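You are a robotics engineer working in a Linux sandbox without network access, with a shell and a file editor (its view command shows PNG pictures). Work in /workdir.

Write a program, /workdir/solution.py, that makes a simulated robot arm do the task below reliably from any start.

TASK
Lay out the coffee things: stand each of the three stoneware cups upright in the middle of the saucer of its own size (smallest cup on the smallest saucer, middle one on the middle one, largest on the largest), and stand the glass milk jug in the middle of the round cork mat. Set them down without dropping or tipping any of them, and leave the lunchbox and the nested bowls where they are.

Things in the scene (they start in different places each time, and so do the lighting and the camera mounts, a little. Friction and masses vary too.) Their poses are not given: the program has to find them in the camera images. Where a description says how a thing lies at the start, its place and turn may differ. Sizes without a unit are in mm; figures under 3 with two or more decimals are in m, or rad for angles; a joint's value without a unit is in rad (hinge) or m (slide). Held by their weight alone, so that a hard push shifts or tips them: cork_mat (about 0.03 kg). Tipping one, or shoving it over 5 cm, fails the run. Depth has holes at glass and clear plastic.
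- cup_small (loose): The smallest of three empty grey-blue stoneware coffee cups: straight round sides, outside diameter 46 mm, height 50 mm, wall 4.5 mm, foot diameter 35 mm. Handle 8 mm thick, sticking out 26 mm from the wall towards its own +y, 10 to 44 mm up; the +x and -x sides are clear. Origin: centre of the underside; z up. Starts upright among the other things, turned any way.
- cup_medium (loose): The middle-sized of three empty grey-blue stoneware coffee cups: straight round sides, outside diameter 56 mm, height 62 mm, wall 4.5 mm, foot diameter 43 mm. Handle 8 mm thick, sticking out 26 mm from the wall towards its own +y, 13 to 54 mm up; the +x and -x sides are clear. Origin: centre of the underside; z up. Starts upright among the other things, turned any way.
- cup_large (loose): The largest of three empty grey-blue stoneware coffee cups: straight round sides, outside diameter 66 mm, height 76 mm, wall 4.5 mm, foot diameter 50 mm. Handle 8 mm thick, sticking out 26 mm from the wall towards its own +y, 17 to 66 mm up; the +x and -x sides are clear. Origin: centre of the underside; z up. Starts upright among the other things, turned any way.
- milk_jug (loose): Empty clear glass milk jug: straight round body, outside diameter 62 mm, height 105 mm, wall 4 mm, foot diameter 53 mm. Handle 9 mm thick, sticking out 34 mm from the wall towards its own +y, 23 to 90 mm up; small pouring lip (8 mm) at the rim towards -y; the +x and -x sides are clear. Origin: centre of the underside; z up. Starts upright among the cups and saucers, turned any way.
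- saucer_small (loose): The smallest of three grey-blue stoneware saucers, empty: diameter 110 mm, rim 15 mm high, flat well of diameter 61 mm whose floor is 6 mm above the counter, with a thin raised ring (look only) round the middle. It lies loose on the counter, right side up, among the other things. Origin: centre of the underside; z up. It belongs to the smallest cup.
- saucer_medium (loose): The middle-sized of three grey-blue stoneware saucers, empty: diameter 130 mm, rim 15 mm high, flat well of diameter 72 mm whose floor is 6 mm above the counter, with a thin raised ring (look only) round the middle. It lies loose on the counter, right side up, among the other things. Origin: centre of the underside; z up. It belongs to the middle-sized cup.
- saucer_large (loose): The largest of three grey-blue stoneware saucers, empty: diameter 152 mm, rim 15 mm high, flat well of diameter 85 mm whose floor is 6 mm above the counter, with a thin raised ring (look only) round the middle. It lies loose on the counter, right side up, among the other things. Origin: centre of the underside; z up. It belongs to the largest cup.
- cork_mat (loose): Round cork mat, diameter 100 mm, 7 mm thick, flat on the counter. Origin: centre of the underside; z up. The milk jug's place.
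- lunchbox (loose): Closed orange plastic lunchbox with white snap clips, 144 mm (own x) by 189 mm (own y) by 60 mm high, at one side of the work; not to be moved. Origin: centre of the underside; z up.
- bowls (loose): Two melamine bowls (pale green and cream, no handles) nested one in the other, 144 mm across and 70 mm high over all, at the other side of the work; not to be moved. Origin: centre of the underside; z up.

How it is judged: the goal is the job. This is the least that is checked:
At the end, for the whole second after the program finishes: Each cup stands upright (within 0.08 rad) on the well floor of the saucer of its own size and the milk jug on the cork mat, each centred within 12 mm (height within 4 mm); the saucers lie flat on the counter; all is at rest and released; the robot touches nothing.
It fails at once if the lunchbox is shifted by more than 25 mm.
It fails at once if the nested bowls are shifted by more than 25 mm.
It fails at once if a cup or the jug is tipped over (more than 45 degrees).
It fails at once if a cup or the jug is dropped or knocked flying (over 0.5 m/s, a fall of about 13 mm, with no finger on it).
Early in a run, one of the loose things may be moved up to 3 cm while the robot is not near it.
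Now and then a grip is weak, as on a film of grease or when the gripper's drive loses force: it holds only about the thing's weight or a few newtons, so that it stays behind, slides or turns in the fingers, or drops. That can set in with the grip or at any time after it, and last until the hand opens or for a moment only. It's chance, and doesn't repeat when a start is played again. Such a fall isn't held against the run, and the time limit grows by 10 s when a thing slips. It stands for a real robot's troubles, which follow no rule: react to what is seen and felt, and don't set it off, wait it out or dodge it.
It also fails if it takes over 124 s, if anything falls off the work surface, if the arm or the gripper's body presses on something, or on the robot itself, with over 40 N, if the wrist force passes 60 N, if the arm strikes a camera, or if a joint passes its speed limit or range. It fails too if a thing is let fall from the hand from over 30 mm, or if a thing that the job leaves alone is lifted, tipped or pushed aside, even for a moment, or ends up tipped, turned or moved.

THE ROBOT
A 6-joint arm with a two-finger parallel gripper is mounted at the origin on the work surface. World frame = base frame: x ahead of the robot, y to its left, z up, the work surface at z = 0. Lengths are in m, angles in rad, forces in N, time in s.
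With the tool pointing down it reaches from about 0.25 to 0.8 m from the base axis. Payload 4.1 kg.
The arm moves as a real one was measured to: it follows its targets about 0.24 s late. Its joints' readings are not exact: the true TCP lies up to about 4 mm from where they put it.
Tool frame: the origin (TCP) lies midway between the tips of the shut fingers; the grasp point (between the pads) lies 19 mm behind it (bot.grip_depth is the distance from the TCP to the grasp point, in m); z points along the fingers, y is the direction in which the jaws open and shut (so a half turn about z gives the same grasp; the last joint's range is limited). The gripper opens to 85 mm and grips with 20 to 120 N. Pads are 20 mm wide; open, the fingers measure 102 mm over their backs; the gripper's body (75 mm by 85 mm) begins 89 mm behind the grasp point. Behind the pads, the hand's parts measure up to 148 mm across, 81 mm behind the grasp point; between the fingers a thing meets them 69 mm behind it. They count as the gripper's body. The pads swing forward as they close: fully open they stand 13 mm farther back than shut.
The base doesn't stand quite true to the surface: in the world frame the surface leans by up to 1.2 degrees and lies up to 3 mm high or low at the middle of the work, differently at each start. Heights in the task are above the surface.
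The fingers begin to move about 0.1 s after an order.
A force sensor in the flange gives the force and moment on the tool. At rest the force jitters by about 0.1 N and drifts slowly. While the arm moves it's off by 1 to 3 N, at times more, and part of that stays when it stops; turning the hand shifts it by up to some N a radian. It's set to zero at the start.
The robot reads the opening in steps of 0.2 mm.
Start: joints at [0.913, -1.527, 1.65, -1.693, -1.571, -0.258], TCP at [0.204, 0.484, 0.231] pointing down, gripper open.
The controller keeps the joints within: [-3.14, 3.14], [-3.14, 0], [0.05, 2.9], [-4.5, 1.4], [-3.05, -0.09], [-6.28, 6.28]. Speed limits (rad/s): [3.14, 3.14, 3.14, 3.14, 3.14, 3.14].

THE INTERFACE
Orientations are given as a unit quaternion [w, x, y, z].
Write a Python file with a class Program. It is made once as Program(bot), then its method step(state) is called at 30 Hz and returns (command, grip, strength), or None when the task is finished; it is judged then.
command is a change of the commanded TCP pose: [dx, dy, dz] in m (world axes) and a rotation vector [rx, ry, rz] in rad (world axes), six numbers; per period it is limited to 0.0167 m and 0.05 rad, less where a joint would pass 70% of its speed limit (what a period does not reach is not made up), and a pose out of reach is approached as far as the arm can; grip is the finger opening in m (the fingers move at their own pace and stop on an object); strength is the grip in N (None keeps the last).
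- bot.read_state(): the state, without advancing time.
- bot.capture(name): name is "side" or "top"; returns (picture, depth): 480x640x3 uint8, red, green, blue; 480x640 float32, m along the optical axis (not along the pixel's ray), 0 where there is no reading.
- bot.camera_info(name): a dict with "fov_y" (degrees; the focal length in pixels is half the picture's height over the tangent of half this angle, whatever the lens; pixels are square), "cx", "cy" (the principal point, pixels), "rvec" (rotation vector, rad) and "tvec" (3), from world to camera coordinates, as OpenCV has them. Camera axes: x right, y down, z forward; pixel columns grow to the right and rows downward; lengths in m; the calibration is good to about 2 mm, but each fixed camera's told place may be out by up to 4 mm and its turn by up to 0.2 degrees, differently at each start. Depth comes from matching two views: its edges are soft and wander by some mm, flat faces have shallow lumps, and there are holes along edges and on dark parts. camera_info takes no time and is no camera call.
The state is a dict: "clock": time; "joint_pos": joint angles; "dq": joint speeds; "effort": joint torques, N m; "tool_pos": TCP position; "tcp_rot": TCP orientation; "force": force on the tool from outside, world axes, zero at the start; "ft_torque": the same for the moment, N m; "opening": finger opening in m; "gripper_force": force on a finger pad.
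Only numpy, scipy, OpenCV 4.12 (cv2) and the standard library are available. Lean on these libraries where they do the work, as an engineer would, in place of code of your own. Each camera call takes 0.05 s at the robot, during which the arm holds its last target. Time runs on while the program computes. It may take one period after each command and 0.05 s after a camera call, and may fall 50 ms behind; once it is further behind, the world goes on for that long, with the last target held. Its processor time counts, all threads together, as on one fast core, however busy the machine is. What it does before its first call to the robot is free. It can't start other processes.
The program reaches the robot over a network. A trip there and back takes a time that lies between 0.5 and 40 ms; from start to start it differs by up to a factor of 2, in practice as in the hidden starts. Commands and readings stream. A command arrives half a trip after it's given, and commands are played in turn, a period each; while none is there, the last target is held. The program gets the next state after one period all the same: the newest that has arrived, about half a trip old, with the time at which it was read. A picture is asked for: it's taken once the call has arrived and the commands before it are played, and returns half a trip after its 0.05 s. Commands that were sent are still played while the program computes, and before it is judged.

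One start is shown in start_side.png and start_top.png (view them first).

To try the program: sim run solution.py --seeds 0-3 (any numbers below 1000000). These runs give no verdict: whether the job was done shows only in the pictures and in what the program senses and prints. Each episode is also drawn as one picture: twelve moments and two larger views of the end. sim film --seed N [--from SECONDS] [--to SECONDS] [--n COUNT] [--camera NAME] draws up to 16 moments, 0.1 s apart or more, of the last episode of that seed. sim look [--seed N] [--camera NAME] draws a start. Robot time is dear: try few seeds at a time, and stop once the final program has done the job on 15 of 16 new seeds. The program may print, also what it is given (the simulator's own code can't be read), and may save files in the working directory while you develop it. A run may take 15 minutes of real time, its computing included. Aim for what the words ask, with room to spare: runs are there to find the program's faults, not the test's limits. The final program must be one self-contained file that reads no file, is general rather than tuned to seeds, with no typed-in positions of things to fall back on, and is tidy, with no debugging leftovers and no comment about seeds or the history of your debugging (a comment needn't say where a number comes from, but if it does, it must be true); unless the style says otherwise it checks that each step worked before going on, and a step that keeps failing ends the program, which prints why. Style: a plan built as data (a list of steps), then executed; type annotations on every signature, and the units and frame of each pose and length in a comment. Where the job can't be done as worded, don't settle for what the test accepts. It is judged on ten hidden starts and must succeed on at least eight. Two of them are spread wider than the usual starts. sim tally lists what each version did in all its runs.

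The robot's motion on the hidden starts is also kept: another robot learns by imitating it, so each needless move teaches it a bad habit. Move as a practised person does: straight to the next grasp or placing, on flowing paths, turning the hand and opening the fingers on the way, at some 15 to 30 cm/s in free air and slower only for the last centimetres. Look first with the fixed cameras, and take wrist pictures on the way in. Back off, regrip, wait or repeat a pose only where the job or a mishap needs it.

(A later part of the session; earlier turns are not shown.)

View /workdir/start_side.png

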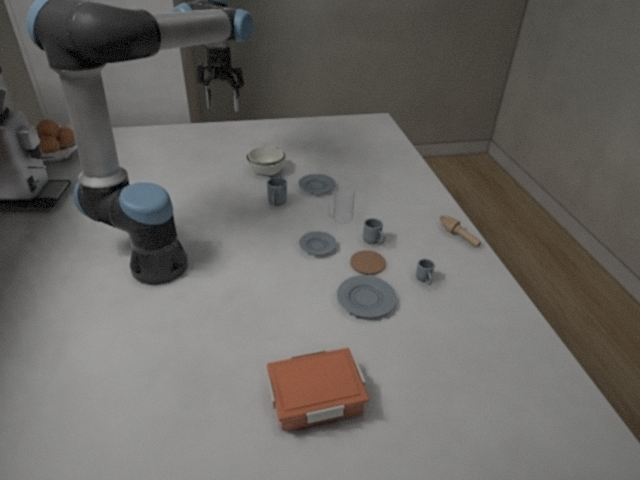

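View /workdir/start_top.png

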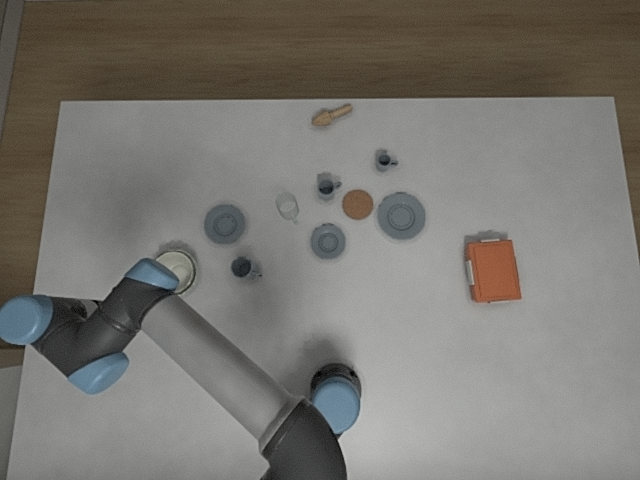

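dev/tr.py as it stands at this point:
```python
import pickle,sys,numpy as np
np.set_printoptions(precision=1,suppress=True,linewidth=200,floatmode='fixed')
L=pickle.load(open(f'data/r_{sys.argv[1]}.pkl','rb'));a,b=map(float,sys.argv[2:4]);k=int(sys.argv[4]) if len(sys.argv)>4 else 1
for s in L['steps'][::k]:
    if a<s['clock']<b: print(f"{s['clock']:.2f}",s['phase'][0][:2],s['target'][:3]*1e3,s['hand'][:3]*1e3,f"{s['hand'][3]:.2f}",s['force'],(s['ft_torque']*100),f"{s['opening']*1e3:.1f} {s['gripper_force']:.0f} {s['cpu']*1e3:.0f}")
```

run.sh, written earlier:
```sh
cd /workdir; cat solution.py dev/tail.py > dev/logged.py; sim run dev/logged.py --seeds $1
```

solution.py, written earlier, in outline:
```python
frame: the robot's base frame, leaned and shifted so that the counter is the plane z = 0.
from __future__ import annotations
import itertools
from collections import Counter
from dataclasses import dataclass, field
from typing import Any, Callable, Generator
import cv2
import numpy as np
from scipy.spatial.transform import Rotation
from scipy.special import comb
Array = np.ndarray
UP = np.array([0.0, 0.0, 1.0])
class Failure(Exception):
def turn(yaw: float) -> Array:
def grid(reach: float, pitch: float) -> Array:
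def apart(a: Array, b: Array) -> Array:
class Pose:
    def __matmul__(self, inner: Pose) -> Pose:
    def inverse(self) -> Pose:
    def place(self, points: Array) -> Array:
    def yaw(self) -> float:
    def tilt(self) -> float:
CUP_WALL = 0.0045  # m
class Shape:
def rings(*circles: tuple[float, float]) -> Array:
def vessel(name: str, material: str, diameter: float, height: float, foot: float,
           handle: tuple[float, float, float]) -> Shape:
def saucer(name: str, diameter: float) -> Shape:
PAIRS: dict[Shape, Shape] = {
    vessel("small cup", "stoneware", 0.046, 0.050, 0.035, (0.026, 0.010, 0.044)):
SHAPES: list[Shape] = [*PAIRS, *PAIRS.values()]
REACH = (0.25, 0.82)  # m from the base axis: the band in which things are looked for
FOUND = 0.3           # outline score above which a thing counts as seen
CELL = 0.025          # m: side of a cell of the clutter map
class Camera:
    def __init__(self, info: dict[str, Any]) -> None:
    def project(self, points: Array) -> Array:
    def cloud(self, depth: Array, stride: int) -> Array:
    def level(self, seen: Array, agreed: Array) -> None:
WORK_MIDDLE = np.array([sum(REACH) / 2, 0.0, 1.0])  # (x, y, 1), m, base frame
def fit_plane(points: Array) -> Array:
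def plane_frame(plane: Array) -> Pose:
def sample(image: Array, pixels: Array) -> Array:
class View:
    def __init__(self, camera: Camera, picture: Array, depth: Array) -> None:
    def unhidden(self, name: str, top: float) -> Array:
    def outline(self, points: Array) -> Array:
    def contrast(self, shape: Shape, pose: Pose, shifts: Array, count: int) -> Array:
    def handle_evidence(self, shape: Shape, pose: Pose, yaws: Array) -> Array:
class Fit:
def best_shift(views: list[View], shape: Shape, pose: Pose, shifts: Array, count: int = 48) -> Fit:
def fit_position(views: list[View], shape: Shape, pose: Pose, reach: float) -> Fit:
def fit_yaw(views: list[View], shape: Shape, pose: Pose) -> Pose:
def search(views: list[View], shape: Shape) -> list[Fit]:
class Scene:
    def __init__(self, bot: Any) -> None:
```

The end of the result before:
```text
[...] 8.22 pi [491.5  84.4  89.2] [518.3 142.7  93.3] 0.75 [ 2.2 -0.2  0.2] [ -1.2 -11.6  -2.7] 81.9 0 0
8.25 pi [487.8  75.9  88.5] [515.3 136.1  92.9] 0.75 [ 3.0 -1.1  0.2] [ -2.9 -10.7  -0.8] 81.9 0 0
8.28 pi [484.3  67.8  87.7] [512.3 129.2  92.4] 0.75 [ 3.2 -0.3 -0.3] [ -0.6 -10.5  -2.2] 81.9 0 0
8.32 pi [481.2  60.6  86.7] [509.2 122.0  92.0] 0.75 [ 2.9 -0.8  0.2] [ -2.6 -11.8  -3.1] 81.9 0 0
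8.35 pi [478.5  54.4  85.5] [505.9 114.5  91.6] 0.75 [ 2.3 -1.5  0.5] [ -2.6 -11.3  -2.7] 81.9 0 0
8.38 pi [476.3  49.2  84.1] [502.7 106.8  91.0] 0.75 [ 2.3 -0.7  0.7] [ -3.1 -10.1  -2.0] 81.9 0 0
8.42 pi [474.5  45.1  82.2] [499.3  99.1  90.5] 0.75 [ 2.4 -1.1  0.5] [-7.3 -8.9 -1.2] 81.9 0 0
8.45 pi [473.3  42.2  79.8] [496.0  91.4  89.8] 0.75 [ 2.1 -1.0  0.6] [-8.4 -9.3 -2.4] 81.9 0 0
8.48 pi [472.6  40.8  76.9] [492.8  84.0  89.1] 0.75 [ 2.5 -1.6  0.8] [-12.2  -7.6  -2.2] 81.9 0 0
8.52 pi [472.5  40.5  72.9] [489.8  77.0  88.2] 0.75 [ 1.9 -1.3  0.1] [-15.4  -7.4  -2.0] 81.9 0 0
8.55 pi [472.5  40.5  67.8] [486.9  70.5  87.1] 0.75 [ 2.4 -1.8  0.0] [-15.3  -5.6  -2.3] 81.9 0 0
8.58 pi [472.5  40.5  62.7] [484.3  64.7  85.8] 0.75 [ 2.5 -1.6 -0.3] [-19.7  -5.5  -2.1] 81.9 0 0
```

```bash
cd /workdir; bash dev/run.sh 1-4; cat > dev/an.py <<'E'
import sys,pickle;sys.path.insert(0,'.')
from solution import *
np.set_printoptions(precision=1,suppress=True,linewidth=200,floatmode='fixed')
BY={s.name:s for s in SHAPES}
class B:
    def __init__(s,L):s.L=L
    def camera_info(s,n):return s.L['info'][n]
    def capture(s,n):return next(x['shot'] for x in s.L['shots'] if x['name']==n)
def load(h):
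    L=pickle.load(open(f'data/r_{h}.pkl','rb'));return L,Scene(B(L))
def handof(sc,st):
    t=sc.frame.inverse()@Program.tool_in_base(st);return np.r_[t.pos,np.arctan2(t.rot[1,0],t.rot[0,0])]
def crop(v,im,s,po,N=80):
    c0=v.camera.project(po.pos+UP*s.height/2).round().astype(int)-N//2
    sl=np.s_[c0[1]:c0[1]+N,c0[0]:c0[0]+N]
    m=v.unhidden(s.material,po.pos[2]+s.height)[sl];mm=cv2.cvtColor((np.nan_to_num(m)*255).astype('u1'),8);mm[np.isnan(m)]=(120,0,0)
    out=[]
    for a in(cv2.convertScaleAbs(im[sl][...,::-1],alpha=1.4),mm):
        a=cv2.resize(a,None,fx=2,fy=2,interpolation=cv2.INTER_CUBIC)
        for q in v.outline(po.place(s.hull))[::2]:
            x,y=((q-c0+.5)*2-.5).round().astype(int)
            if 0<=x<2*N and 0<=y<2*N:a[y,x]=(0,0,255)
        out.append(a)
    return np.hstack(out)
if __name__=='__main__':
  rows=[]
  for h in sys.argv[1:]:
    L,sc=load(h);print(h)
    S=L['steps']
    for ph in dict.fromkeys(s['phase'] for s in S):
        q=[s for s in S if s['phase']==ph];print('  ',ph,f"maxF {max(np.linalg.norm(s['force']) for s in q):.0f} open {np.median([s['opening'] for s in q])*1e3:.1f}",end=';')
    print()
    for i,x in enumerate(L['shots'][2:],2):
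        v=View(sc.cameras[x['name']],*x['shot']);a,n=x['phase']
        if a=='place' and x['held'] is not None:
            s=BY[n];hd=handof(sc,x['after']);po=Pose(hd[:3],turn(hd[3]))@Pose(*x['held'])
            f=fit_position([v],s,po,.02);print('  held',n,(f.pose.pos-po.pos)*1e3,f'{f.score:.2f} {f.visible:.2f} vel',x['vel']*100,(hd-handof(sc,x['before']))[:3]*1e3);rows.append(crop(v,x['shot'][0],s,po))
        elif a=='place' or a=='inspect':
          for s in ([BY[n]] if n else PAIRS):
            po=Pose(*x['poses'][s.name]);f=fit_position([v],s,po,.02);b=Pose(*x['poses'][PAIRS[s].name]);g=fit_position([v],PAIRS[s],b,.02)
            print('    ',a,x['name'],s.name,(f.pose.pos-b.pos)[:2]*1e3,f'{f.score:.2f} {f.visible:.2f} base',(g.pose.pos-b.pos)[:2]*1e3,f'{g.score:.2f} {g.visible:.2f}')
            if n:rows.append(crop(v,x['shot'][0],s,po))
  while len(rows)%6: rows.append(rows[0]*0)
  cv2.imwrite('pics/v.png',np.vstack([np.hstack(rows[i:i+6]) for i in range(0,len(rows),6)]))
E
python3 dev/an.py e833d7 f67e58 6d0133 f428fc e0fee9
```

View /workdir/pics/v.png

```text
seed 1: ran (27.01 s, 0.89 s of it while the program computed)
  peaks (forces smoothed over 0.04 s; joint_speed as a share of its limit): {'wrist_N': 29.64, 'joint_speed': 0.45}
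  printed:
      [8.9] moved small cup 2v [-6.  1.  0.]
      [12.2] moved medium cup 2v [-4.   7.5  0. ]
    Done; off centre by 6.1 mm (small cup), 8.5 mm (medium cup), 0.0 mm (large cup), 0.0 mm (milk jug)
    log f67e58
seed 2: ran (5.58 s, 0.75 s of it while the program computed)
  peaks (forces smoothed over 0.04 s; joint_speed as a share of its limit): {'wrist_N': 11.94, 'joint_speed': 0.19}
  printed:
      [2.3] moved large cup 1v [ 9.5 27.   0. ]
    Stopped: lost
    log 6d0133
seed 3: ran (26.61 s, 0.93 s of it while the program computed)
  peaks (forces smoothed over 0.04 s; joint_speed as a share of its limit): {'wrist_N': 35.88, 'joint_speed': 0.54}
  printed:
      [7.4] moved small cup 2v [-20.    0.5   0. ]
    Done; off centre by 0.0 mm (small cup), 0.0 mm (medium cup), 0.0 mm (large cup), 0.0 mm (milk jug)
    log f428fc
seed 4: ran (25.05 s, 1.02 s of it while the program computed)
  peaks (forces smoothed over 0.04 s; joint_speed as a share of its limit): {'wrist_N': 31.87, 'joint_speed': 0.3}
  printed:
      [4.5] moved small saucer 1v [-9. 15.  0.]
      [12.8] moved small cup 2v [-6.  0.  0.]
      [12.8] moved large cup 2v [-7. -1.  0.]
      [23.6] moved milk jug 2v [-5.5  1.   0. ]
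    Done; off centre by 6.0 mm (small cup), 0.0 mm (medium cup), 7.1 mm (large cup), 5.6 mm (milk jug)
    log e0fee9
seed 1 drawn, picture: /workdir/pics/film_21_1.png
seed 2 drawn, picture: /workdir/pics/film_21_2.png
seed 3 drawn, picture: /workdir/pics/film_21_3.png
seed 4 drawn, picture: /workdir/pics/film_21_4.png
4 run
e833d7
   ('pick', 'large cup') maxF 4 open 85.0;   ('place', 'large cup') maxF 23 open 63.0;   ('pick', 'medium cup') maxF 4 open 81.9;   ('place', 'medium cup') maxF 26 open 55.3;   ('pick', 'small cup') maxF 12 open 71.9;   ('place', 'small cup') maxF 26 open 43.5;   ('pick', 'milk jug') maxF 13 open 85.0;   ('place', 'milk jug') maxF 35 open 60.4;   ('inspect', None) maxF 9 open 85.0;
  held large cup [ -4.0 -12.5   0.0] 0.64 0.97 vel [-6.6 25.5 -0.9] [-3.8 14.9  0.2]
     place top large cup [ -9.0 -12.5] 0.01 0.12 base [ 0.0 -3.0] 0.11 0.15
     place side large cup [-2.5  0.0] 0.57 0.93 base [-2.0 -3.0] 0.48 0.72
  held medium cup [-17.0   9.0   0.0] 0.71 0.94 vel [ 24.5 -11.6  -0.7] [14.6 -6.9  0.3]
     place top medium cup [-24.0 -23.0] 0.02 0.04 base [-4.5  1.0] 0.14 0.20
     place side medium cup [-2.0  2.5] 0.63 0.98 base [-0.5  0.0] 0.47 0.70
  held small cup [ 2.0 -9.5  0.0] 0.27 0.54 vel [ 3.6 26.9 -0.2] [ 2.2 15.5  1.1]
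     place top small cup [-24.0 -24.0] 0.00 0.00 base [20.0 15.0] 0.00 0.06
     place side small cup [ 13.5 -20.5] 0.23 0.91 base [0.0 0.5] 0.50 0.76
  held milk jug [ 6.0 -9.5  0.0] 0.73 0.84 vel [-10.6  24.3  -1.6] [-5.5 17.7 -0.6]
     place top milk jug [  9.5 -24.0] 0.02 0.22 base [ 3.5 -8.0] 0.04 0.14
     place side milk jug [0.0 6.0] 0.68 0.81 base [1.0 1.5] 0.46 0.86
     inspect top small cup [1.5 1.5] 0.47 1.00 base [-0.5  0.5] 0.76 0.94
     inspect top medium cup [-0.5  2.5] 0.43 1.00 base [1.5 0.5] 0.75 0.96
     inspect top large cup [-2.5  0.0] 0.45 1.00 base [0.5 2.5] 0.68 0.86
     inspect top milk jug [ 22.0 -24.0] 0.05 0.12 base [-24.0 -24.0] 0.00 0.00
     inspect side small cup [2.0 1.5] 0.63 1.00 base [1.0 1.0] 0.53 0.78
     inspect side medium cup [0.0 3.0] 0.64 1.00 base [0.0 1.0] 0.52 0.73
     inspect side large cup [-3.0  0.5] 0.65 1.00 base [-1.5 -2.5] 0.54 0.79
     inspect side milk jug [0.5 3.0] 0.87 1.00 base [0.0 0.5] 0.49 1.00
f67e58
   ('pick', 'small cup') maxF 2 open 71.9;   ('place', 'small cup') maxF 33 open 44.2;   ('pick', 'medium cup') maxF 3 open 81.9;   ('place', 'medium cup') maxF 8 open 52.8;   ('pick', 'large cup') maxF 25 open 85.0;   ('place', 'large cup') maxF 15 open 64.4;   ('pick', 'milk jug') maxF 6 open 85.0;   ('place', 'milk jug') maxF 15 open 59.5;   ('inspect', None) maxF 6 open 85.0;
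  held small cup [-1.5 -6.0  0.0] 0.57 0.92 vel [-10.4  25.0  -0.7] [-8.9 13.1  0.4]
     place top small cup [ 21.5 -24.0] 0.11 0.17 base [3.0 5.5] 0.06 0.08
     place side small cup [-11.0   9.0] 0.60 0.97 base [ 0.5 -3.0] 0.47 0.74
  held medium cup [-7.5 22.5  0.0] 0.64 0.95 vel [ -6.1 -25.8  -1.2] [ -4.3 -17.9  -0.3]
     place top medium cup [24.0 24.0] 0.06 0.14 base [-1.0 12.0] 0.04 0.14
     place side medium cup [-4.0  7.5] 0.54 0.86 base [1.0 2.0] 0.46 0.73
  held large cup [ -8.0 -11.5   0.0] 0.32 0.78 vel [13.9 22.3 -1.1] [ 8.5 13.5 -0.1]
     place top large cup [-24.0 -24.0] 0.01 0.10 base [-1.0  0.5] 0.31 0.39
     place side large cup [ 0.5 -1.5] 0.36 0.78 base [-1.0  0.5] 0.51 0.73
  held milk jug [ -9.0 -11.5   0.0] 0.58 0.94 vel [14.6 16.7 -9.8] [11.9 13.6 -3.3]
     place top milk jug [-11.0   3.0] 0.07 0.09 base [-2.5  3.0] 0.15 0.22
     place side milk jug [ 0.0 -2.0] 0.78 0.93 base [1.0 0.5] 0.54 0.97
     inspect top small cup [-5.5  1.5] 0.49 0.93 base [0.5 0.5] 0.51 0.66
     inspect top medium cup [-5.0  8.5] 0.45 1.00 base [-0.5 -0.5] 0.57 0.70
     inspect top large cup [  4.5 -18.5] 0.19 0.55 base [-0.5 -0.5] 0.30 0.36
     inspect top milk jug [-2.0 -5.5] 0.56 0.69 base [ 1.0 -0.5] 0.53 0.83
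     inspect side small cup [-5.0  1.0] 0.59 1.00 base [ 1.0 -3.5] 0.52 0.80
     inspect side medium cup [-4.0  7.5] 0.63 1.00 base [0.0 0.5] 0.56 0.79
     inspect side large cup [ 0.0 -1.0] 0.61 1.00 base [-1.0  0.0] 0.53 0.73
     inspect side milk jug [-1.5 -2.0] 0.85 1.00 base [0.5 0.5] 0.55 1.00
6d0133
   ('pick', 'large cup') maxF 21 open 85.0;   ('place', 'large cup') maxF 13 open 63.7;
f428fc
   ('pick', 'milk jug') maxF 4 open 85.0;   ('place', 'milk jug') maxF 37 open 60.2;   ('pick', 'small cup') maxF 15 open 71.9;   ('place', 'small cup') maxF 40 open 43.7;   ('pick', 'large cup') maxF 3 open 85.0;   ('place', 'large cup') maxF 34 open 64.6;   ('pick', 'medium cup') maxF 3 open 81.9;   ('place', 'medium cup') maxF 11 open 53.1;   ('inspect', None) maxF 2 open 81.9;
  held milk jug [-9.5 16.5  0.0] 0.58 0.77 vel [ 11.6 -23.6  -1.6] [  7.1 -14.6  -0.5]
     place top milk jug [-7.0 12.5] 0.08 0.20 base [-0.5  3.0] 0.20 0.38
     place side milk jug [-3.0  4.5] 0.58 0.73 base [0.0 3.5] 0.43 0.86
  held small cup [10.5 11.5  0.0] 0.57 0.80 vel [-18.5 -18.8  -0.8] [-11.3 -11.5   0.1]
     place top small cup [24.0 24.0] 0.19 0.31 base [3.0 5.5] 0.13 0.22
     place side small cup [3.0 3.0] 0.59 0.91 base [1.0 3.0] 0.21 0.41
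  held large cup [-10.5 -18.5   0.0] 0.60 0.94 vel [10.0 25.6 -1.3] [ 6.9 14.6 -0.4]
     place top large cup [-24.0 -24.0] 0.03 0.20 base [-2.5  6.0] 0.20 0.27
     place side large cup [-3.0 -4.0] 0.64 0.98 base [1.0 0.5] 0.35 0.71
  held medium cup [3.0 9.0 0.0] 0.80 1.00 vel [ -7.2 -25.9  -0.4] [ -4.0 -14.9   0.8]
     place top medium cup [ 23.5 -24.0] 0.13 0.40 base [6.0 1.5] 0.10 0.14
     place side medium cup [-1.5  2.5] 0.65 0.98 base [-0.5  1.0] 0.40 0.68
     inspect top small cup [1.5 2.0] 0.50 0.93 base [0.0 1.0] 0.53 0.66
     inspect top medium cup [ 22.5 -24.0] 0.11 0.18 base [ -9.0 -15.0] 0.05 0.07
     inspect top large cup [-1.5 -2.5] 0.44 0.76 base [3.0 3.5] 0.52 0.67
     inspect top milk jug [-2.5  0.0] 0.89 1.00 base [ 0.0 -1.0] 0.60 1.00
     inspect side small cup [3.0 3.0] 0.63 1.00 base [1.0 2.5] 0.43 0.78
     inspect side medium cup [-1.5  2.0] 0.66 1.00 base [ 0.0 -1.5] 0.44 0.77
     inspect side large cup [-4.0 -3.5] 0.64 1.00 base [-1.5 -2.0] 0.38 0.78
     inspect side milk jug [-2.5  3.5] 0.87 1.00 base [0.5 2.5] 0.48 1.00
e0fee9
   ('pick', 'small cup') maxF 4 open 71.9;   ('place', 'small cup') maxF 21 open 44.2;   ('pick', 'large cup') maxF 6 open 85.0;   ('place', 'large cup') maxF 36 open 63.7;   ('pick', 'medium cup') maxF 5 open 81.9;   ('place', 'medium cup') maxF 30 open 54.2;   ('pick', 'milk jug') maxF 4 open 85.0;   ('place', 'milk jug') maxF 28 open 60.6;   ('inspect', None) maxF 2 open 85.0;
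  held small cup [-8.0 11.0  0.0] 0.69 1.00 vel [  4.4 -27.0   0.3] [  2.5 -14.6   1.5]
     place top small cup [-24.0 -24.0] 0.00 0.00 base [  6.0 -17.5] 0.00 0.03
     place side small cup [-6.5  2.0] 0.56 0.98 base [-1.0  3.0] 0.39 0.67
  held large cup [-9.0  9.0  0.0] 0.72 1.00 vel [  5.8 -25.7  -0.8] [  3.4 -14.2   0.7]
     place top large cup [-16.0 -18.5] 0.01 0.09 base [ 9.0 -1.0] 0.12 0.18
     place side large cup [-6.0 -1.0] 0.61 0.99 base [-0.5 -3.0] 0.38 0.69
  held medium cup [15.5  3.5  0.0] 0.39 0.89 vel [-21.4 -15.5  -0.7] [-12.8  -9.4   0.4]
     place top medium cup [24.0 23.5] 0.02 0.10 base [5.5 3.0] 0.04 0.08
     place side medium cup [ 6.0 -5.0] 0.23 0.96 base [-0.5  1.0] 0.41 0.70
  held milk jug [ -4.0 -11.5   0.0] 0.67 1.00 vel [-5.1 26.9 -1.6] [-1.0 16.2 -0.5]
     place top milk jug [-5.5 -4.5] 0.15 0.18 base [-3.0  9.0] 0.12 0.20
     place side milk jug [-5.0  2.5] 0.65 1.00 base [-0.5  4.5] 0.27 0.80
     inspect top small cup [-30.0 -24.0] 0.00 0.00 base [  4.5 -24.0] 0.00 0.09
     inspect top medium cup [-4.5 -2.5] 0.43 1.00 base [-1.5  1.0] 0.80 1.00
     inspect top large cup [-7.0 -2.0] 0.41 1.00 base [-1.0 -1.0] 0.61 0.77
     inspect top milk jug [-5.5 -1.0] 0.49 0.59 base [ 1.0 -1.0] 0.24 0.51
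     inspect side small cup [-8.5  1.0] 0.51 1.00 base [-0.5  0.0] 0.48 0.77
     inspect side medium cup [-2.5 -2.0] 0.40 1.00 base [0.0 0.0] 0.46 0.77
     inspect side large cup [-6.0  1.5] 0.54 1.00 base [ 0.0 -0.5] 0.36 0.59
     inspect side milk jug [-5.5  2.5] 0.96 1.00 base [0.0 2.5] 0.27 0.80
```

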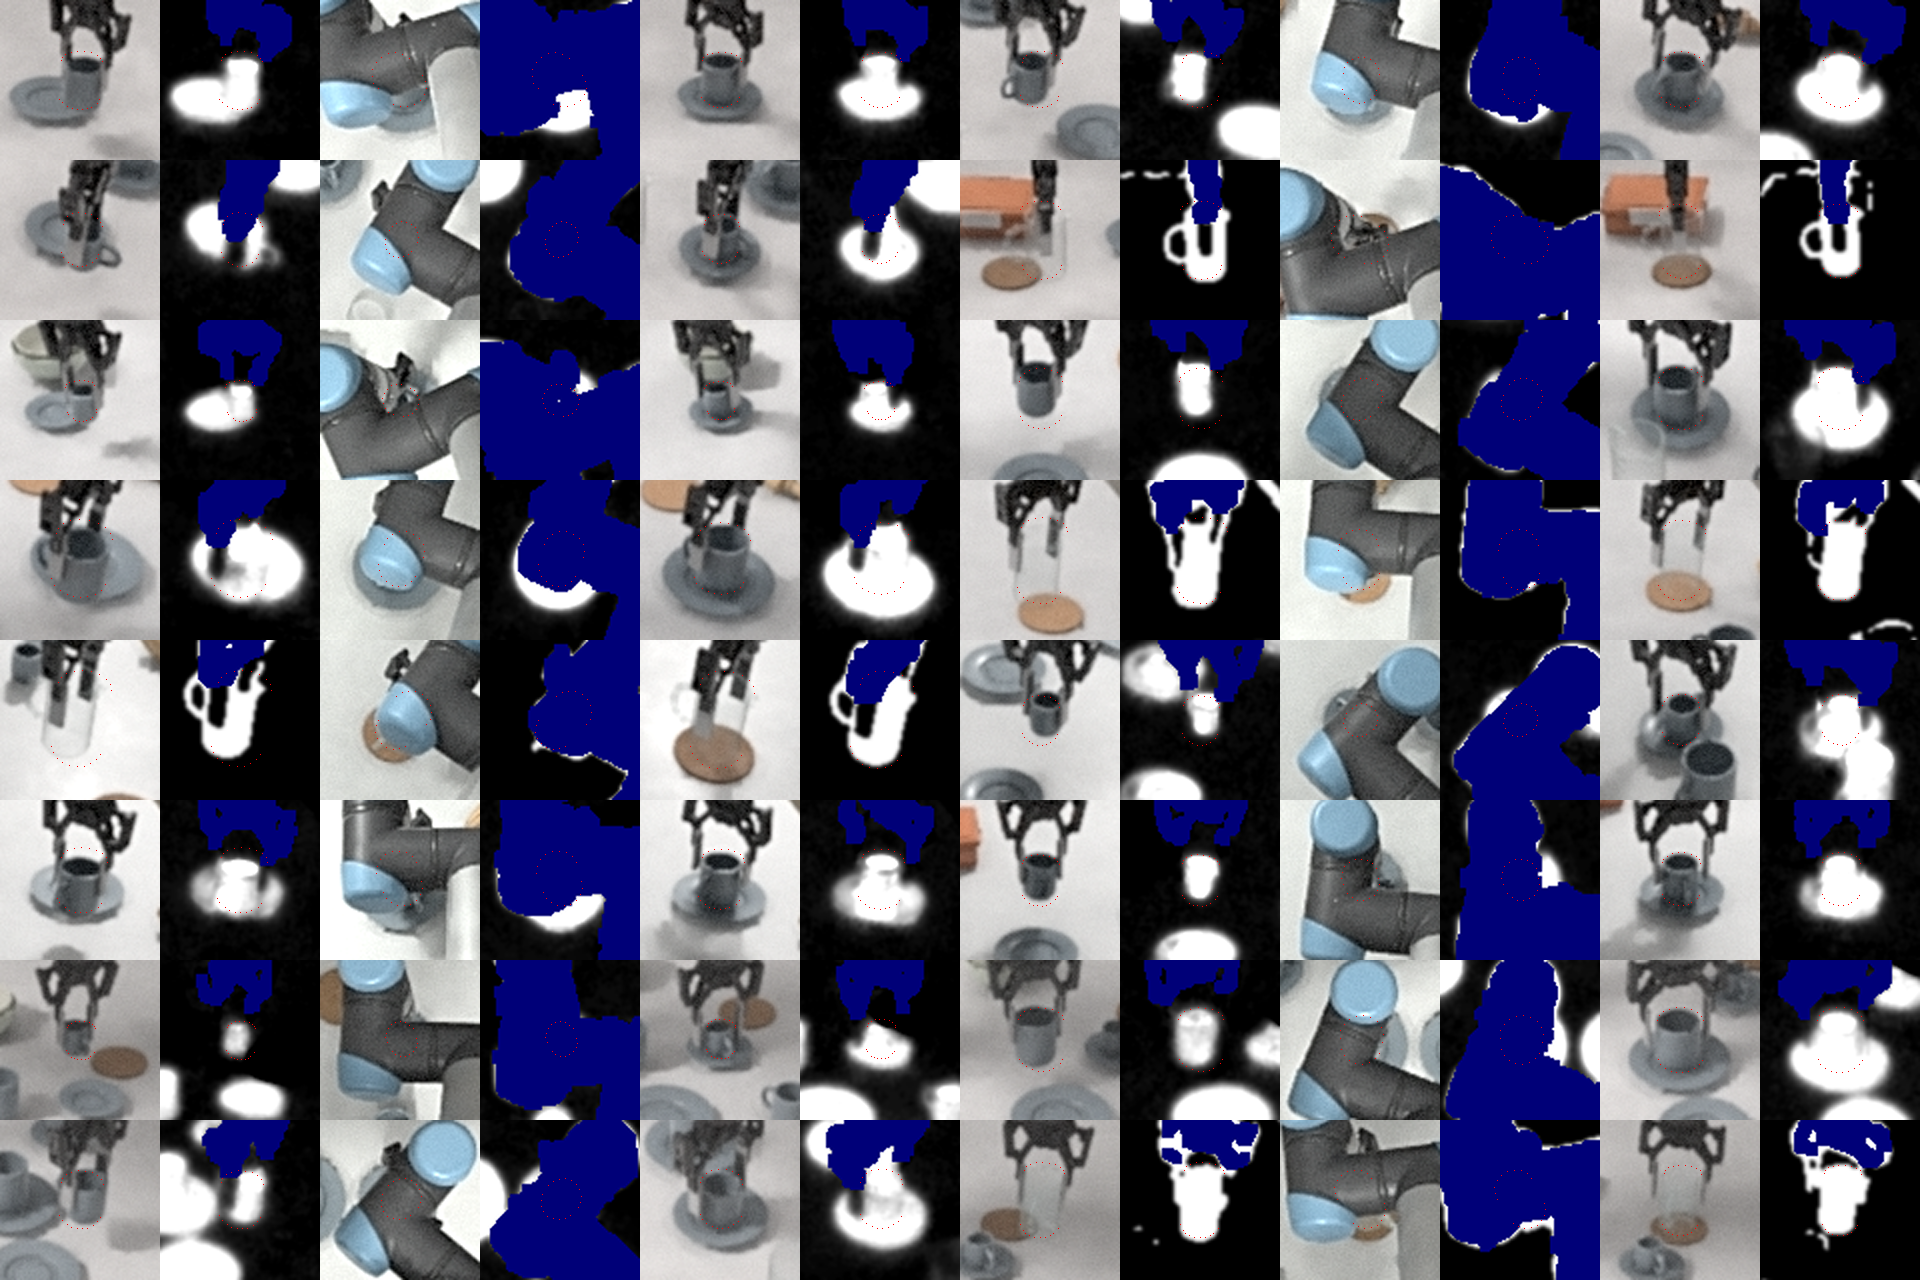

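```bash
cd /workdir; python3 dev/tr.py 6d0133 2.9 6; cat > dev/cl.py <<'E'
import pickle,sys,numpy as np
np.set_printoptions(precision=1,suppress=True,linewidth=200,floatmode='fixed')
for h in sys.argv[1:]:
    S=pickle.load(open(f'data/r_{h}.pkl','rb'))['steps']
    for ph in dict.fromkeys(s['phase'] for s in S):
        q=[s for s in S if s['phase']==ph][10:];s=max(q,key=lambda s:np.linalg.norm(s['force']))
        print(h,ph,f"{s['clock']:.2f} ({q[0]['clock']:.1f}-{q[-1]['clock']:.1f})",s['force'],s['hand'][2:]*[1e3,57.3],s['opening']*1e3)
E
python3 dev/cl.py f67e58 f428fc e0fee9; sim film --seed 2 --from 3.4 --to 5.5 --n 8
```

```text
2.92 pi [466.0 224.0  49.8] [462.3 226.1  83.6] 0.12 [-1.6 -0.5 -0.1] [-4.3 -5.0 -3.3] 85.0 0 0
2.96 pi [466.0 224.0  46.7] [463.2 225.6  79.1] 0.12 [-1.6 -1.4  0.1] [-3.2 -3.6 -2.2] 85.0 0 0
2.99 pi [466.0 224.0  43.9] [464.0 225.3  74.7] 0.11 [-0.8 -1.6  0.3] [-3.7 -3.8 -1.8] 85.0 0 0
3.02 pi [466.0 224.0  41.3] [464.5 225.0  70.4] 0.11 [-1.2 -1.7 -0.4] [-3.3 -3.0 -2.8] 85.0 0 1
3.06 pi [466.0 224.0  38.9] [465.0 224.7  66.3] 0.11 [-1.9 -1.5  0.3] [-2.9 -2.1 -1.7] 85.0 0 0
3.09 pi [466.0 224.0  36.7] [465.3 224.6  62.4] 0.11 [-1.2 -0.8 -0.1] [-1.9 -1.7 -2.3] 85.0 0 0
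3.12 pi [466.0 224.0  35.5] [465.5 224.4  58.6] 0.10 [-1.6 -1.2 -0.3] [-3.2 -2.4 -2.6] 85.0 0 1
3.16 pi [466.0 224.0  34.8] [465.7 224.3  55.1] 0.10 [-1.3 -1.3  0.5] [-3.8 -0.9 -3.4] 85.0 0 0
3.19 pi [466.0 224.0  34.8] [465.8 224.3  51.9] 0.10 [-1.7 -1.3 -0.0] [-3.2 -0.3 -2.7] 85.0 0 1
3.23 pi [466.0 224.0  34.8] [465.8 224.2  48.8] 0.10 [-1.4 -1.5 -0.1] [-2.3 -0.0 -0.7] 85.0 0 0
3.26 pi [466.0 224.0  34.8] [465.9 224.1  46.1] 0.10 [-1.6 -1.4 -0.6] [-1.6 -1.0 -3.0] 85.0 0 0
3.29 pi [466.0 224.0  34.8] [465.9 224.1  43.7] 0.10 [-1.2 -1.4 -0.4] [-2.1 -0.1 -1.6] 85.0 0 0
3.33 pi [466.0 224.0  34.8] [465.9 224.1  41.8] 0.10 [-1.2 -1.5  0.2] [-2.4 -0.1 -2.4] 85.0 0 0
3.36 pi [466.0 224.0  34.8] [465.9 224.1  40.3] 0.10 [-1.3 -1.1  0.2] [-2.5 -1.1 -2.6] 85.0 0 0
3.39 pi [466.0 224.0  34.8] [466.0 224.0  39.1] 0.10 [-1.1 -1.4  0.0] [-2.6 -0.3 -1.3] 85.0 0 0
3.42 pi [466.0 224.0  34.8] [466.0 224.0  38.0] 0.10 [-1.3 -1.5  0.0] [-1.9 -0.5 -0.9] 85.0 0 1
3.46 pi [466.0 224.0  34.8] [465.9 224.0  37.3] 0.10 [-1.3 -1.3 -0.0] [-3.1 -0.4 -2.0] 85.0 0 79
3.61 pi [466.0 224.0  34.8] [466.0 224.0  35.5] 0.10 [-1.5 -1.4  0.4] [-3.8 -1.0 -2.8] 75.3 0 0
3.64 pi [466.0 224.0  34.8] [466.0 224.0  35.3] 0.10 [-1.3 -1.3  0.5] [-3.8 -1.0 -1.2] 70.4 0 0
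3.67 pi [466.0 224.0  34.8] [466.0 224.0  35.3] 0.10 [-5.9  6.6 19.5] [146.2 108.6   1.2] 65.5 12 0
3.71 pl [466.0 224.0  35.5] [466.5 224.1  35.7] 0.10 [-4.5 -1.4 11.2] [-9.3 87.3 -2.5] 64.4 32 5
3.74 pl [466.0 224.0  36.7] [466.5 224.1  35.7] 0.10 [-3.6 -1.8 11.7] [-9.3 68.6 -1.3] 64.4 32 0
3.77 pl [466.0 224.0  39.1] [466.5 224.1  35.7] 0.10 [-4.4 -1.8 12.5] [-13.6  81.8  -0.4] 64.4 32 0
3.81 pl [466.0 224.0  42.5] [466.5 224.1  35.7] 0.10 [-3.6 -1.5 10.8] [-8.9 62.8 -2.1] 64.4 32 0
3.84 pl [466.0 224.0  46.8] [466.4 224.1  35.7] 0.10 [-6.2 -2.2 -0.9] [-17.2  47.9 -38.7] 63.0 33 0
3.88 pl [466.0 224.0  52.1] [466.1 224.0  35.7] 0.10 [-1.5 -1.0 -2.3] [-0.2 -3.2 -2.6] 63.0 32 0
3.91 pl [466.0 224.0  58.3] [465.8 224.0  36.1] 0.10 [-1.6 -0.9 -2.7] [-0.4  3.1 -2.1] 63.3 29 1
3.94 pl [466.0 224.0  65.0] [465.8 223.9  37.1] 0.10 [-0.5 -1.8 -1.7] [-17.9  -9.8  -2.1] 63.7 13 0
3.98 pl [466.0 224.0  70.8] [465.8 223.9  38.8] 0.10 [-1.4 -0.9 -2.0] [-1.4 -0.7 -1.5] 63.7 13 0
4.01 pl [466.0 224.0  75.7] [465.8 223.9  41.1] 0.10 [-0.7 -0.9 -2.3] [-1.2 -1.0 -0.8] 63.7 12 0
4.04 pl [465.6 224.3  79.5] [465.8 223.9  44.1] 0.10 [-0.7 -1.5 -2.1] [-0.4  1.7 -1.4] 63.7 11 0
4.08 pl [464.2 225.4  82.4] [465.9 224.0  47.8] 0.10 [-0.7 -1.4 -1.9] [-4.1 -0.4 -1.8] 63.7 10 0
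4.11 pl [461.7 227.5  84.8] [466.0 224.0  51.9] 0.10 [-1.7 -1.3 -1.1] [-5.6 -0.4 -1.8] 63.7 9 0
4.14 pl [458.0 230.4  86.5] [466.1 224.0  56.3] 0.10 [-1.9 -1.7 -1.3] [-9.5 -2.9 -1.2] 63.7 11 0
4.17 pl [453.5 234.1  87.7] [466.1 224.2  60.7] 0.10 [-2.3 -1.4 -1.0] [-9.8 -4.9 -1.4] 63.5 13 0
4.21 pl [448.2 238.4  88.6] [465.8 224.4  64.9] 0.10 [-1.2 -1.2 -0.9] [-14.3  -8.5  -3.4] 63.3 13 0
4.24 pl [442.1 243.3  89.2] [465.1 225.0  68.8] 0.10 [-0.8 -2.1 -1.1] [-16.0 -12.3  -3.0] 63.0 13 0
4.28 pl [442.1 243.3  89.2] [464.0 226.0  72.4] 0.10 [-0.3 -1.7  0.6] [-10.2  -8.9  -2.0] 59.3 0 0
f67e58 ('pick', 'small cup') 2.13 (1.2-3.8) [-1.6  1.1 -0.2] [139.0  58.0] 71.92800000000001
f67e58 ('place', 'small cup') 6.27 (4.2-6.4) [-5.8 -2.7 32.8] [26.3 50.7] 44.178000000000004
f67e58 ('pick', 'medium cup') 7.35 (6.8-9.0) [-2.8 -1.0  0.3] [82.3 49.3] 81.696
f67e58 ('place', 'medium cup') 11.96 (9.4-12.1) [-2.1 -0.1  5.2] [34.1 43.2] 52.836
f67e58 ('pick', 'large cup') 14.88 (12.6-14.9) [ 0.5  8.7 23.6] [ 35.3 121.8] 65.49000000000001
f67e58 ('place', 'large cup') 17.38 (15.2-17.5) [-0.4  4.8 14.3] [ 41.5 121.8] 64.38000000000001
f67e58 ('pick', 'milk jug') 18.26 (18.0-20.6) [3.9 4.8 0.1] [ 91.3 121.6] 85.02600000000001
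f67e58 ('place', 'milk jug') 23.97 (21.0-24.1) [-1.5  3.4 14.6] [ 58.2 110.7] 59.496
f67e58 ('inspect', None) 24.75 (24.6-25.5) [ 3.1  4.1 -2.0] [101.7 110.7] 85.02600000000001
f428fc ('pick', 'milk jug') 3.21 (1.2-3.2) [1.9 2.4 2.0] [ 51.2 129.3] 65.268
f428fc ('place', 'milk jug') 7.20 (3.6-7.3) [-7.9  4.0 17.5] [ 57.3 129.3] 60.162
f428fc ('pick', 'small cup') 10.41 (7.8-10.4) [-3.5 -0.0 14.3] [20.8 50.7] 44.844
f428fc ('place', 'small cup') 13.00 (10.8-13.1) [-7.8  5.7 38.4] [26.2 50.7] 43.734
f428fc ('pick', 'large cup') 13.58 (13.6-15.3) [-0.2 -0.7 -2.7] [35.9 50.7] 71.92800000000001
f428fc ('place', 'large cup') 18.73 (15.6-18.8) [-3.6 -1.2 15.3] [43.1 43.2] 64.602
f428fc ('pick', 'medium cup') 19.81 (19.3-21.5) [ 2.6 -2.0  0.6] [98.4 50.8] 82.80600000000001
f428fc ('place', 'medium cup') 23.68 (21.8-23.8) [-3.5  0.4 10.1] [32.2 91.8] 53.058
f428fc ('inspect', None) 24.23 (24.2-25.1) [-0.8  0.1 -1.5] [42.7 91.8] 81.918
e0fee9 ('pick', 'small cup') 3.53 (1.2-3.6) [ 3.7 -0.6  1.2] [20.9 99.3] 52.392
e0fee9 ('place', 'small cup') 5.69 (3.9-5.8) [-2.0 -1.4 21.3] [27.1 99.3] 44.178000000000004
e0fee9 ('pick', 'large cup') 8.17 (6.3-8.2) [-0.0 -1.4  5.7] [35.3 95.7] 65.268
e0fee9 ('place', 'large cup') 10.29 (8.5-10.4) [-4.5  1.0 35.6] [41.6 95.7] 63.714000000000006
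e0fee9 ('pick', 'medium cup') 12.00 (10.9-12.9) [ 4.3 -2.4  0.8] [ 85.8 119.3] 81.918
e0fee9 ('place', 'medium cup') 15.23 (13.3-15.3) [-0.5  1.8 29.8] [ 33.3 121.8] 54.168
e0fee9 ('pick', 'milk jug') 15.88 (15.8-18.0) [ 3.5 -2.2 -0.3] [ 51.0 121.8] 81.918
e0fee9 ('place', 'milk jug') 22.02 (18.3-22.1) [-3.8 -1.0 17.5] [57.8 65.7] 60.606
e0fee9 ('inspect', None) 22.67 (22.6-23.5) [ 0.4  0.4 -1.3] [75.8 65.7] 85.02600000000001
picture: /workdir/pics/part_0_2.png
```

View /workdir/pics/part_0_2.png

```bash
cd /workdir; cat > dev/v3.py <<'E'
import sys;sys.path.insert(0,'dev')
from an import *
t=[]
for i in range(16):
    d=pickle.load(open(f'data/g_{i}.pkl','rb'));row=[]
    for n,z in(('top',.2),('side',.1)):
        c=Camera(d['info'][n]);c0=c.project(np.array([0,0,z])).round().astype(int)-55
        im=np.pad(d[n][0][0],((0,60),(0,0),(0,0)))[c0[1]:c0[1]+110,c0[0]:c0[0]+110,::-1]
        im=cv2.resize(cv2.convertScaleAbs(im,alpha=1.4),None,fx=2,fy=2,interpolation=cv2.INTER_CUBIC)
        for q in c.project(rings((0.0,.22),(.075,0))):
            x,y=((q-c0+.5)*2-.5).round().astype(int)
            if 0<=x<220 and 0<=y<220:im[y,x]=(0,0,255)
        row.append(im)
    t.append(np.hstack(row))
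cv2.imwrite('pics/v.png',np.vstack([np.hstack(t[4*r:4*r+4]) for r in range(4)]))
E
python3 dev/v3.py
```

View /workdir/pics/v.png

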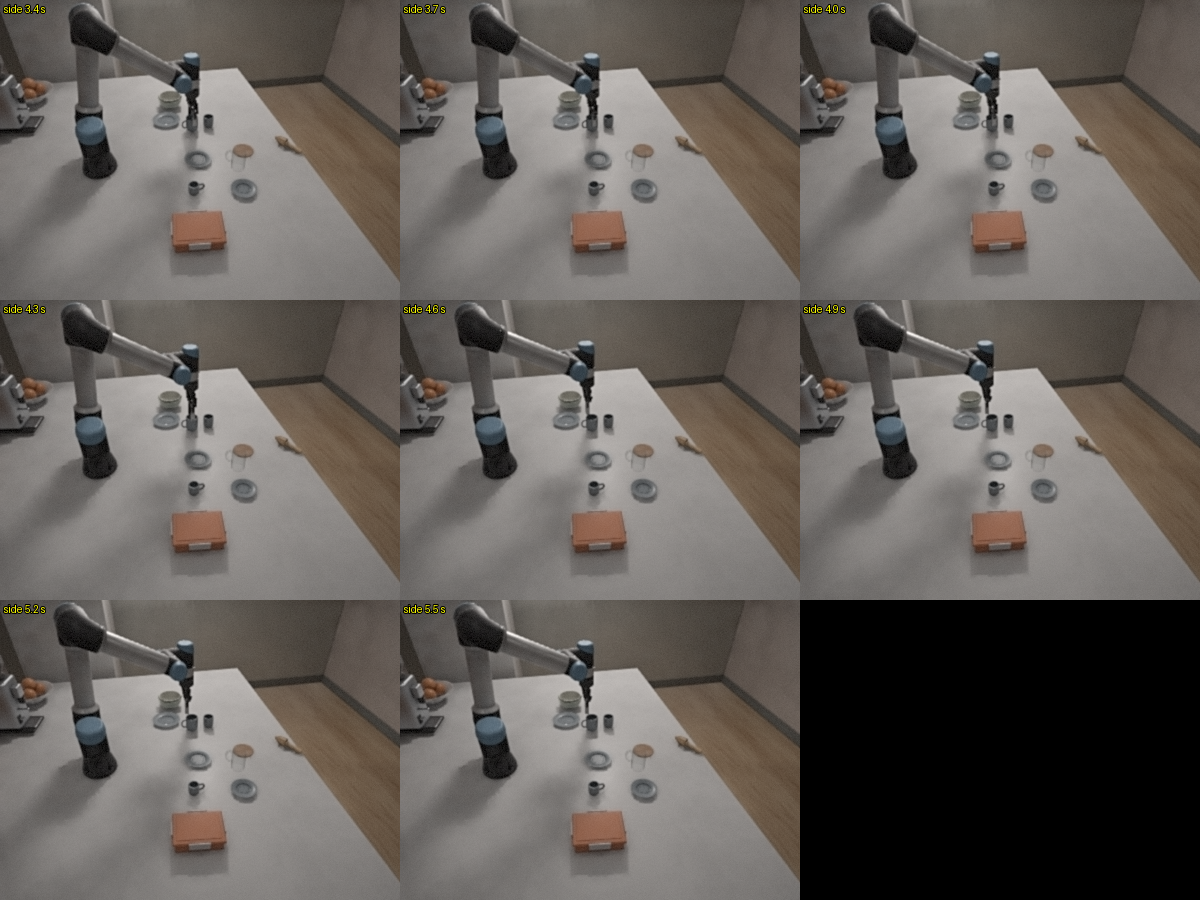

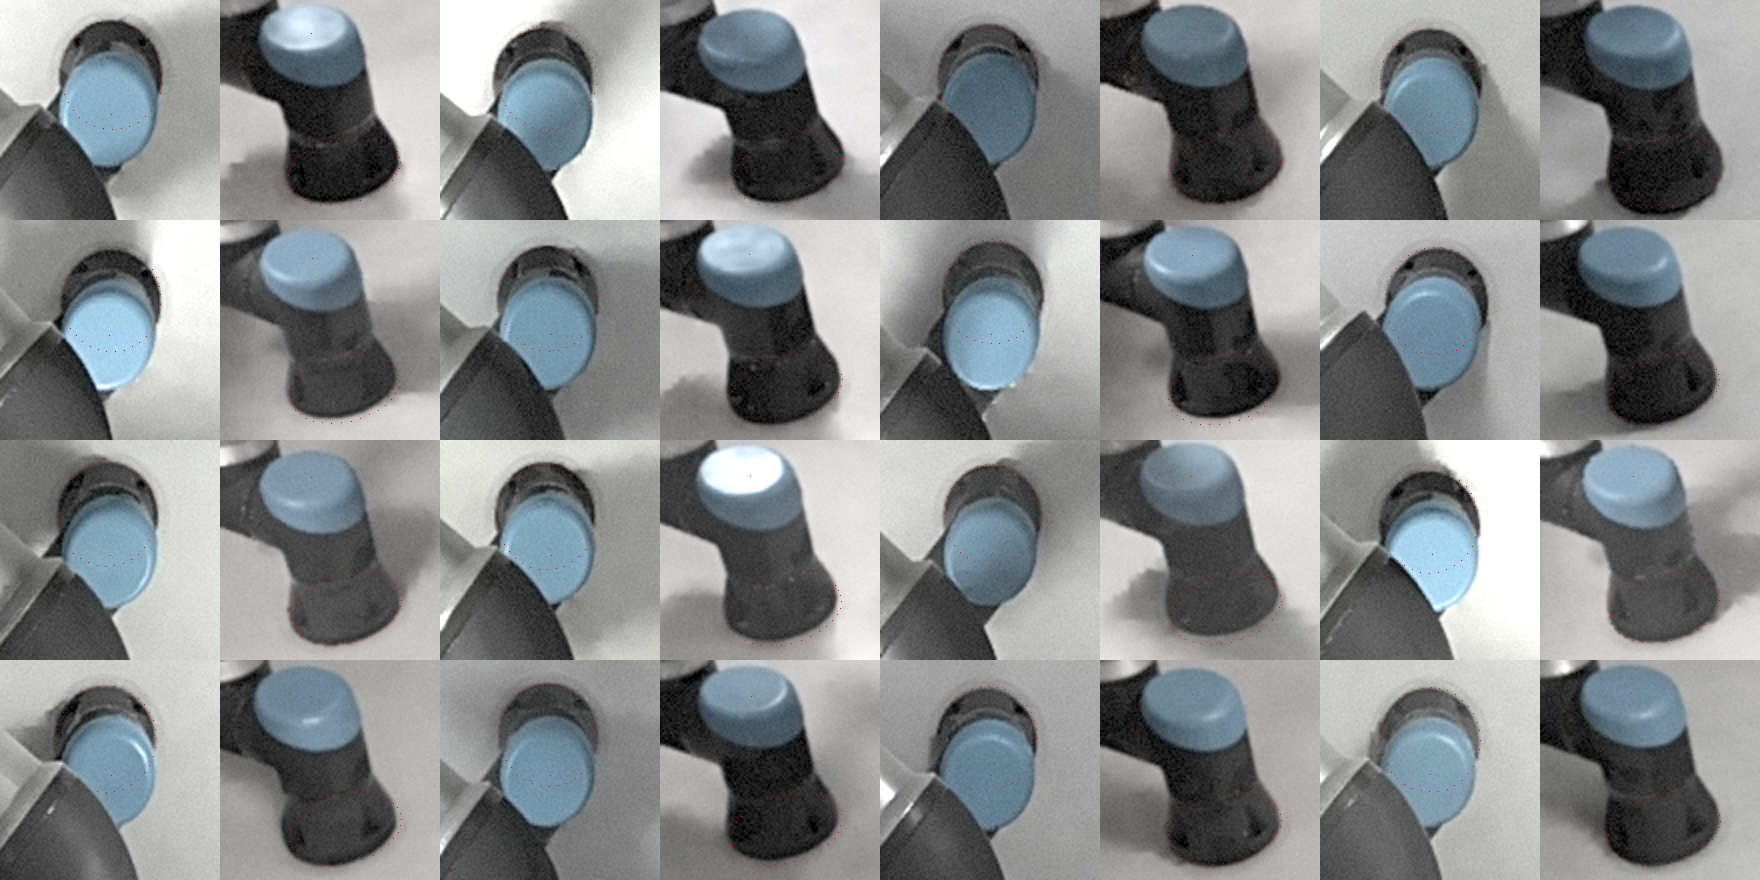

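```bash
cd /workdir; cat > dev/t3.py <<'E'
import sys;sys.path.insert(0,'dev')
from an import *
class G:
    def __init__(s,d):s.d=d
    def camera_info(s,n):return s.d['info'][n]
    def capture(s,n):return s.d[n][0]
def foot(v,o,a0,a1,r):
    a=np.radians(np.linspace(a0,a1,60));d=np.c_[np.cos(a),np.sin(a),0*a];sh=grid(.02,.0005)[:,None]
    c=sample(v.maps['dark'],v.camera.project(o+sh+d*(r-.003)))-sample(v.maps['dark'],v.camera.project(o+sh+d*(r+.003)))
    c=np.nan_to_num(np.clip(c,-2,2)).mean(1);return (sh[c.argmax(),0,:2]*1e3),c.max()
for i in range(16):
    d=pickle.load(open(f'data/g_{i}.pkl','rb'));sc=Scene(G(d));V={n:sc.look(n) for n in sc.cameras}
    o=sc.frame.inverse().pos;z=o[2];o[2]=max(o[2],0)
    t=[foot(V['top'],o,-85,85,r) for r in(.072,.074,.075,.076,.078)];s=foot(V['side'],o,-170,20,.075)
    print(i,f'{z*1e3:.0f}',t[2][0],s[0],np.array([x[1] for x in t])*10,f'{s[1]:.2f}')
for h in 'e833d7 f67e58 f428fc e0fee9'.split():
    L,sc=load(h)
    for x in L['shots'][2:]:
        a,n=x['phase']
        if a=='place' and x['held'] is not None:
            v=View(sc.cameras[x['name']],*x['shot'])
            s=BY[n];h1=handof(sc,x['after']);h0=handof(sc,x['before']);dt=x['after']['clock']-x['before']['clock'];hd=h1+(h0-h1)*.05/dt;po=Pose(hd[:3],turn(hd[3]))@Pose(*x['held'])
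            f=fit_position([v],s,po,.02);print(h,'  held',n,(f.pose.pos-po.pos)*1e3,f'{f.score:.2f} {f.visible:.2f} yaw {hd[3]*57.3:.0f} {dt:.3f}')
E
python3 dev/t3.py
```

```text
0 -3 [-0.5  2.0] [2.0 6.0] [18.7 19.0 19.0 19.0 18.4] 2.00
1 -9 [-2.0  4.0] [0.5 8.0] [17.8 18.1 18.1 18.0 16.8] 1.89
2 3 [2.5 0.5] [4.0 4.0] [14.6 15.4 15.8 16.1 15.6] 1.77
3 11 [-1.5 -3.5] [ 5.5 -7.5] [17.5 17.7 17.7 17.5 16.7] 1.69
4 -6 [-2.5  1.0] [-4.5  2.0] [18.1 18.2 18.3 18.3 17.6] 1.60
5 0 [-2.0  2.0] [-2.5  5.0] [17.0 17.4 17.4 17.3 16.4] 1.91
6 -6 [ 0.0 -1.5] [-2.0  3.5] [14.2 14.7 14.7 14.7 14.1] 1.97
7 5 [-2.5 -1.5] [-3.0 -1.0] [18.3 18.7 18.8 18.7 17.8] 1.93
8 -4 [-2.0 -2.5] [1.0 0.0] [16.5 17.4 17.4 17.4 16.4] 1.37
9 -7 [-0.5  2.5] [1.0 2.5] [18.5 19.3 19.4 19.3 18.3] 1.47
10 -8 [0.0 2.0] [-2.5  2.0] [14.4 14.9 14.8 14.5 13.7] 1.08
11 3 [-2.5 -1.0] [-3.0 -0.5] [17.8 18.1 18.1 18.0 17.4] 1.27
12 6 [-3.5  3.0] [-3.0 -1.5] [17.3 18.0 18.1 18.0 16.9] 1.78
13 -7 [-1.5  0.5] [-0.5  4.0] [11.8 12.1 12.1 12.0 11.6] 1.77
14 6 [-4.0  1.0] [-1.5  1.5] [14.9 16.4 16.7 16.8 16.3] 1.53
15 3 [-2.5  1.5] [-0.5  5.0] [13.5 14.1 14.3 14.3 13.7] 1.69
e833d7   held large cup [-7.0  0.5  0.0] 0.64 0.97 yaw 43 0.058
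e833d7   held medium cup [-4.5  3.5  0.0] 0.71 0.94 yaw 43 0.058
e833d7   held small cup [4.5 5.0 0.0] 0.27 0.54 yaw -39 0.058
e833d7   held milk jug [2.0 3.0 0.0] 0.73 0.84 yaw -6 0.067
f67e58   held small cup [-9.5  5.0  0.0] 0.57 0.92 yaw 51 0.058
f67e58   held medium cup [-10.5   9.5   0.0] 0.64 0.95 yaw 43 0.067
f67e58   held large cup [-1.0 -0.5  0.0] 0.32 0.78 yaw 122 0.058
f67e58   held milk jug [-1.5 -4.5  0.0] 0.58 0.94 yaw 111 0.067
f428fc   held milk jug [-3.5  4.0  0.0] 0.58 0.77 yaw 129 0.058
f428fc   held small cup [1.0 2.0 0.0] 0.58 0.79 yaw 51 0.058
f428fc   held large cup [-4.5 -6.0  0.0] 0.61 0.94 yaw 43 0.058
f428fc   held medium cup [ 0.5 -4.0  0.0] 0.77 0.96 yaw 92 0.058
e0fee9   held small cup [-5.5  0.5  0.0] 0.69 1.00 yaw 99 0.058
e0fee9   held large cup [-5.5 -2.5  0.0] 0.72 1.00 yaw 96 0.058
e0fee9   held medium cup [ 4.5 -4.5  0.0] 0.39 0.89 yaw 122 0.058
e0fee9   held milk jug [-5.0  2.0  0.0] 0.67 1.00 yaw 66 0.058
```

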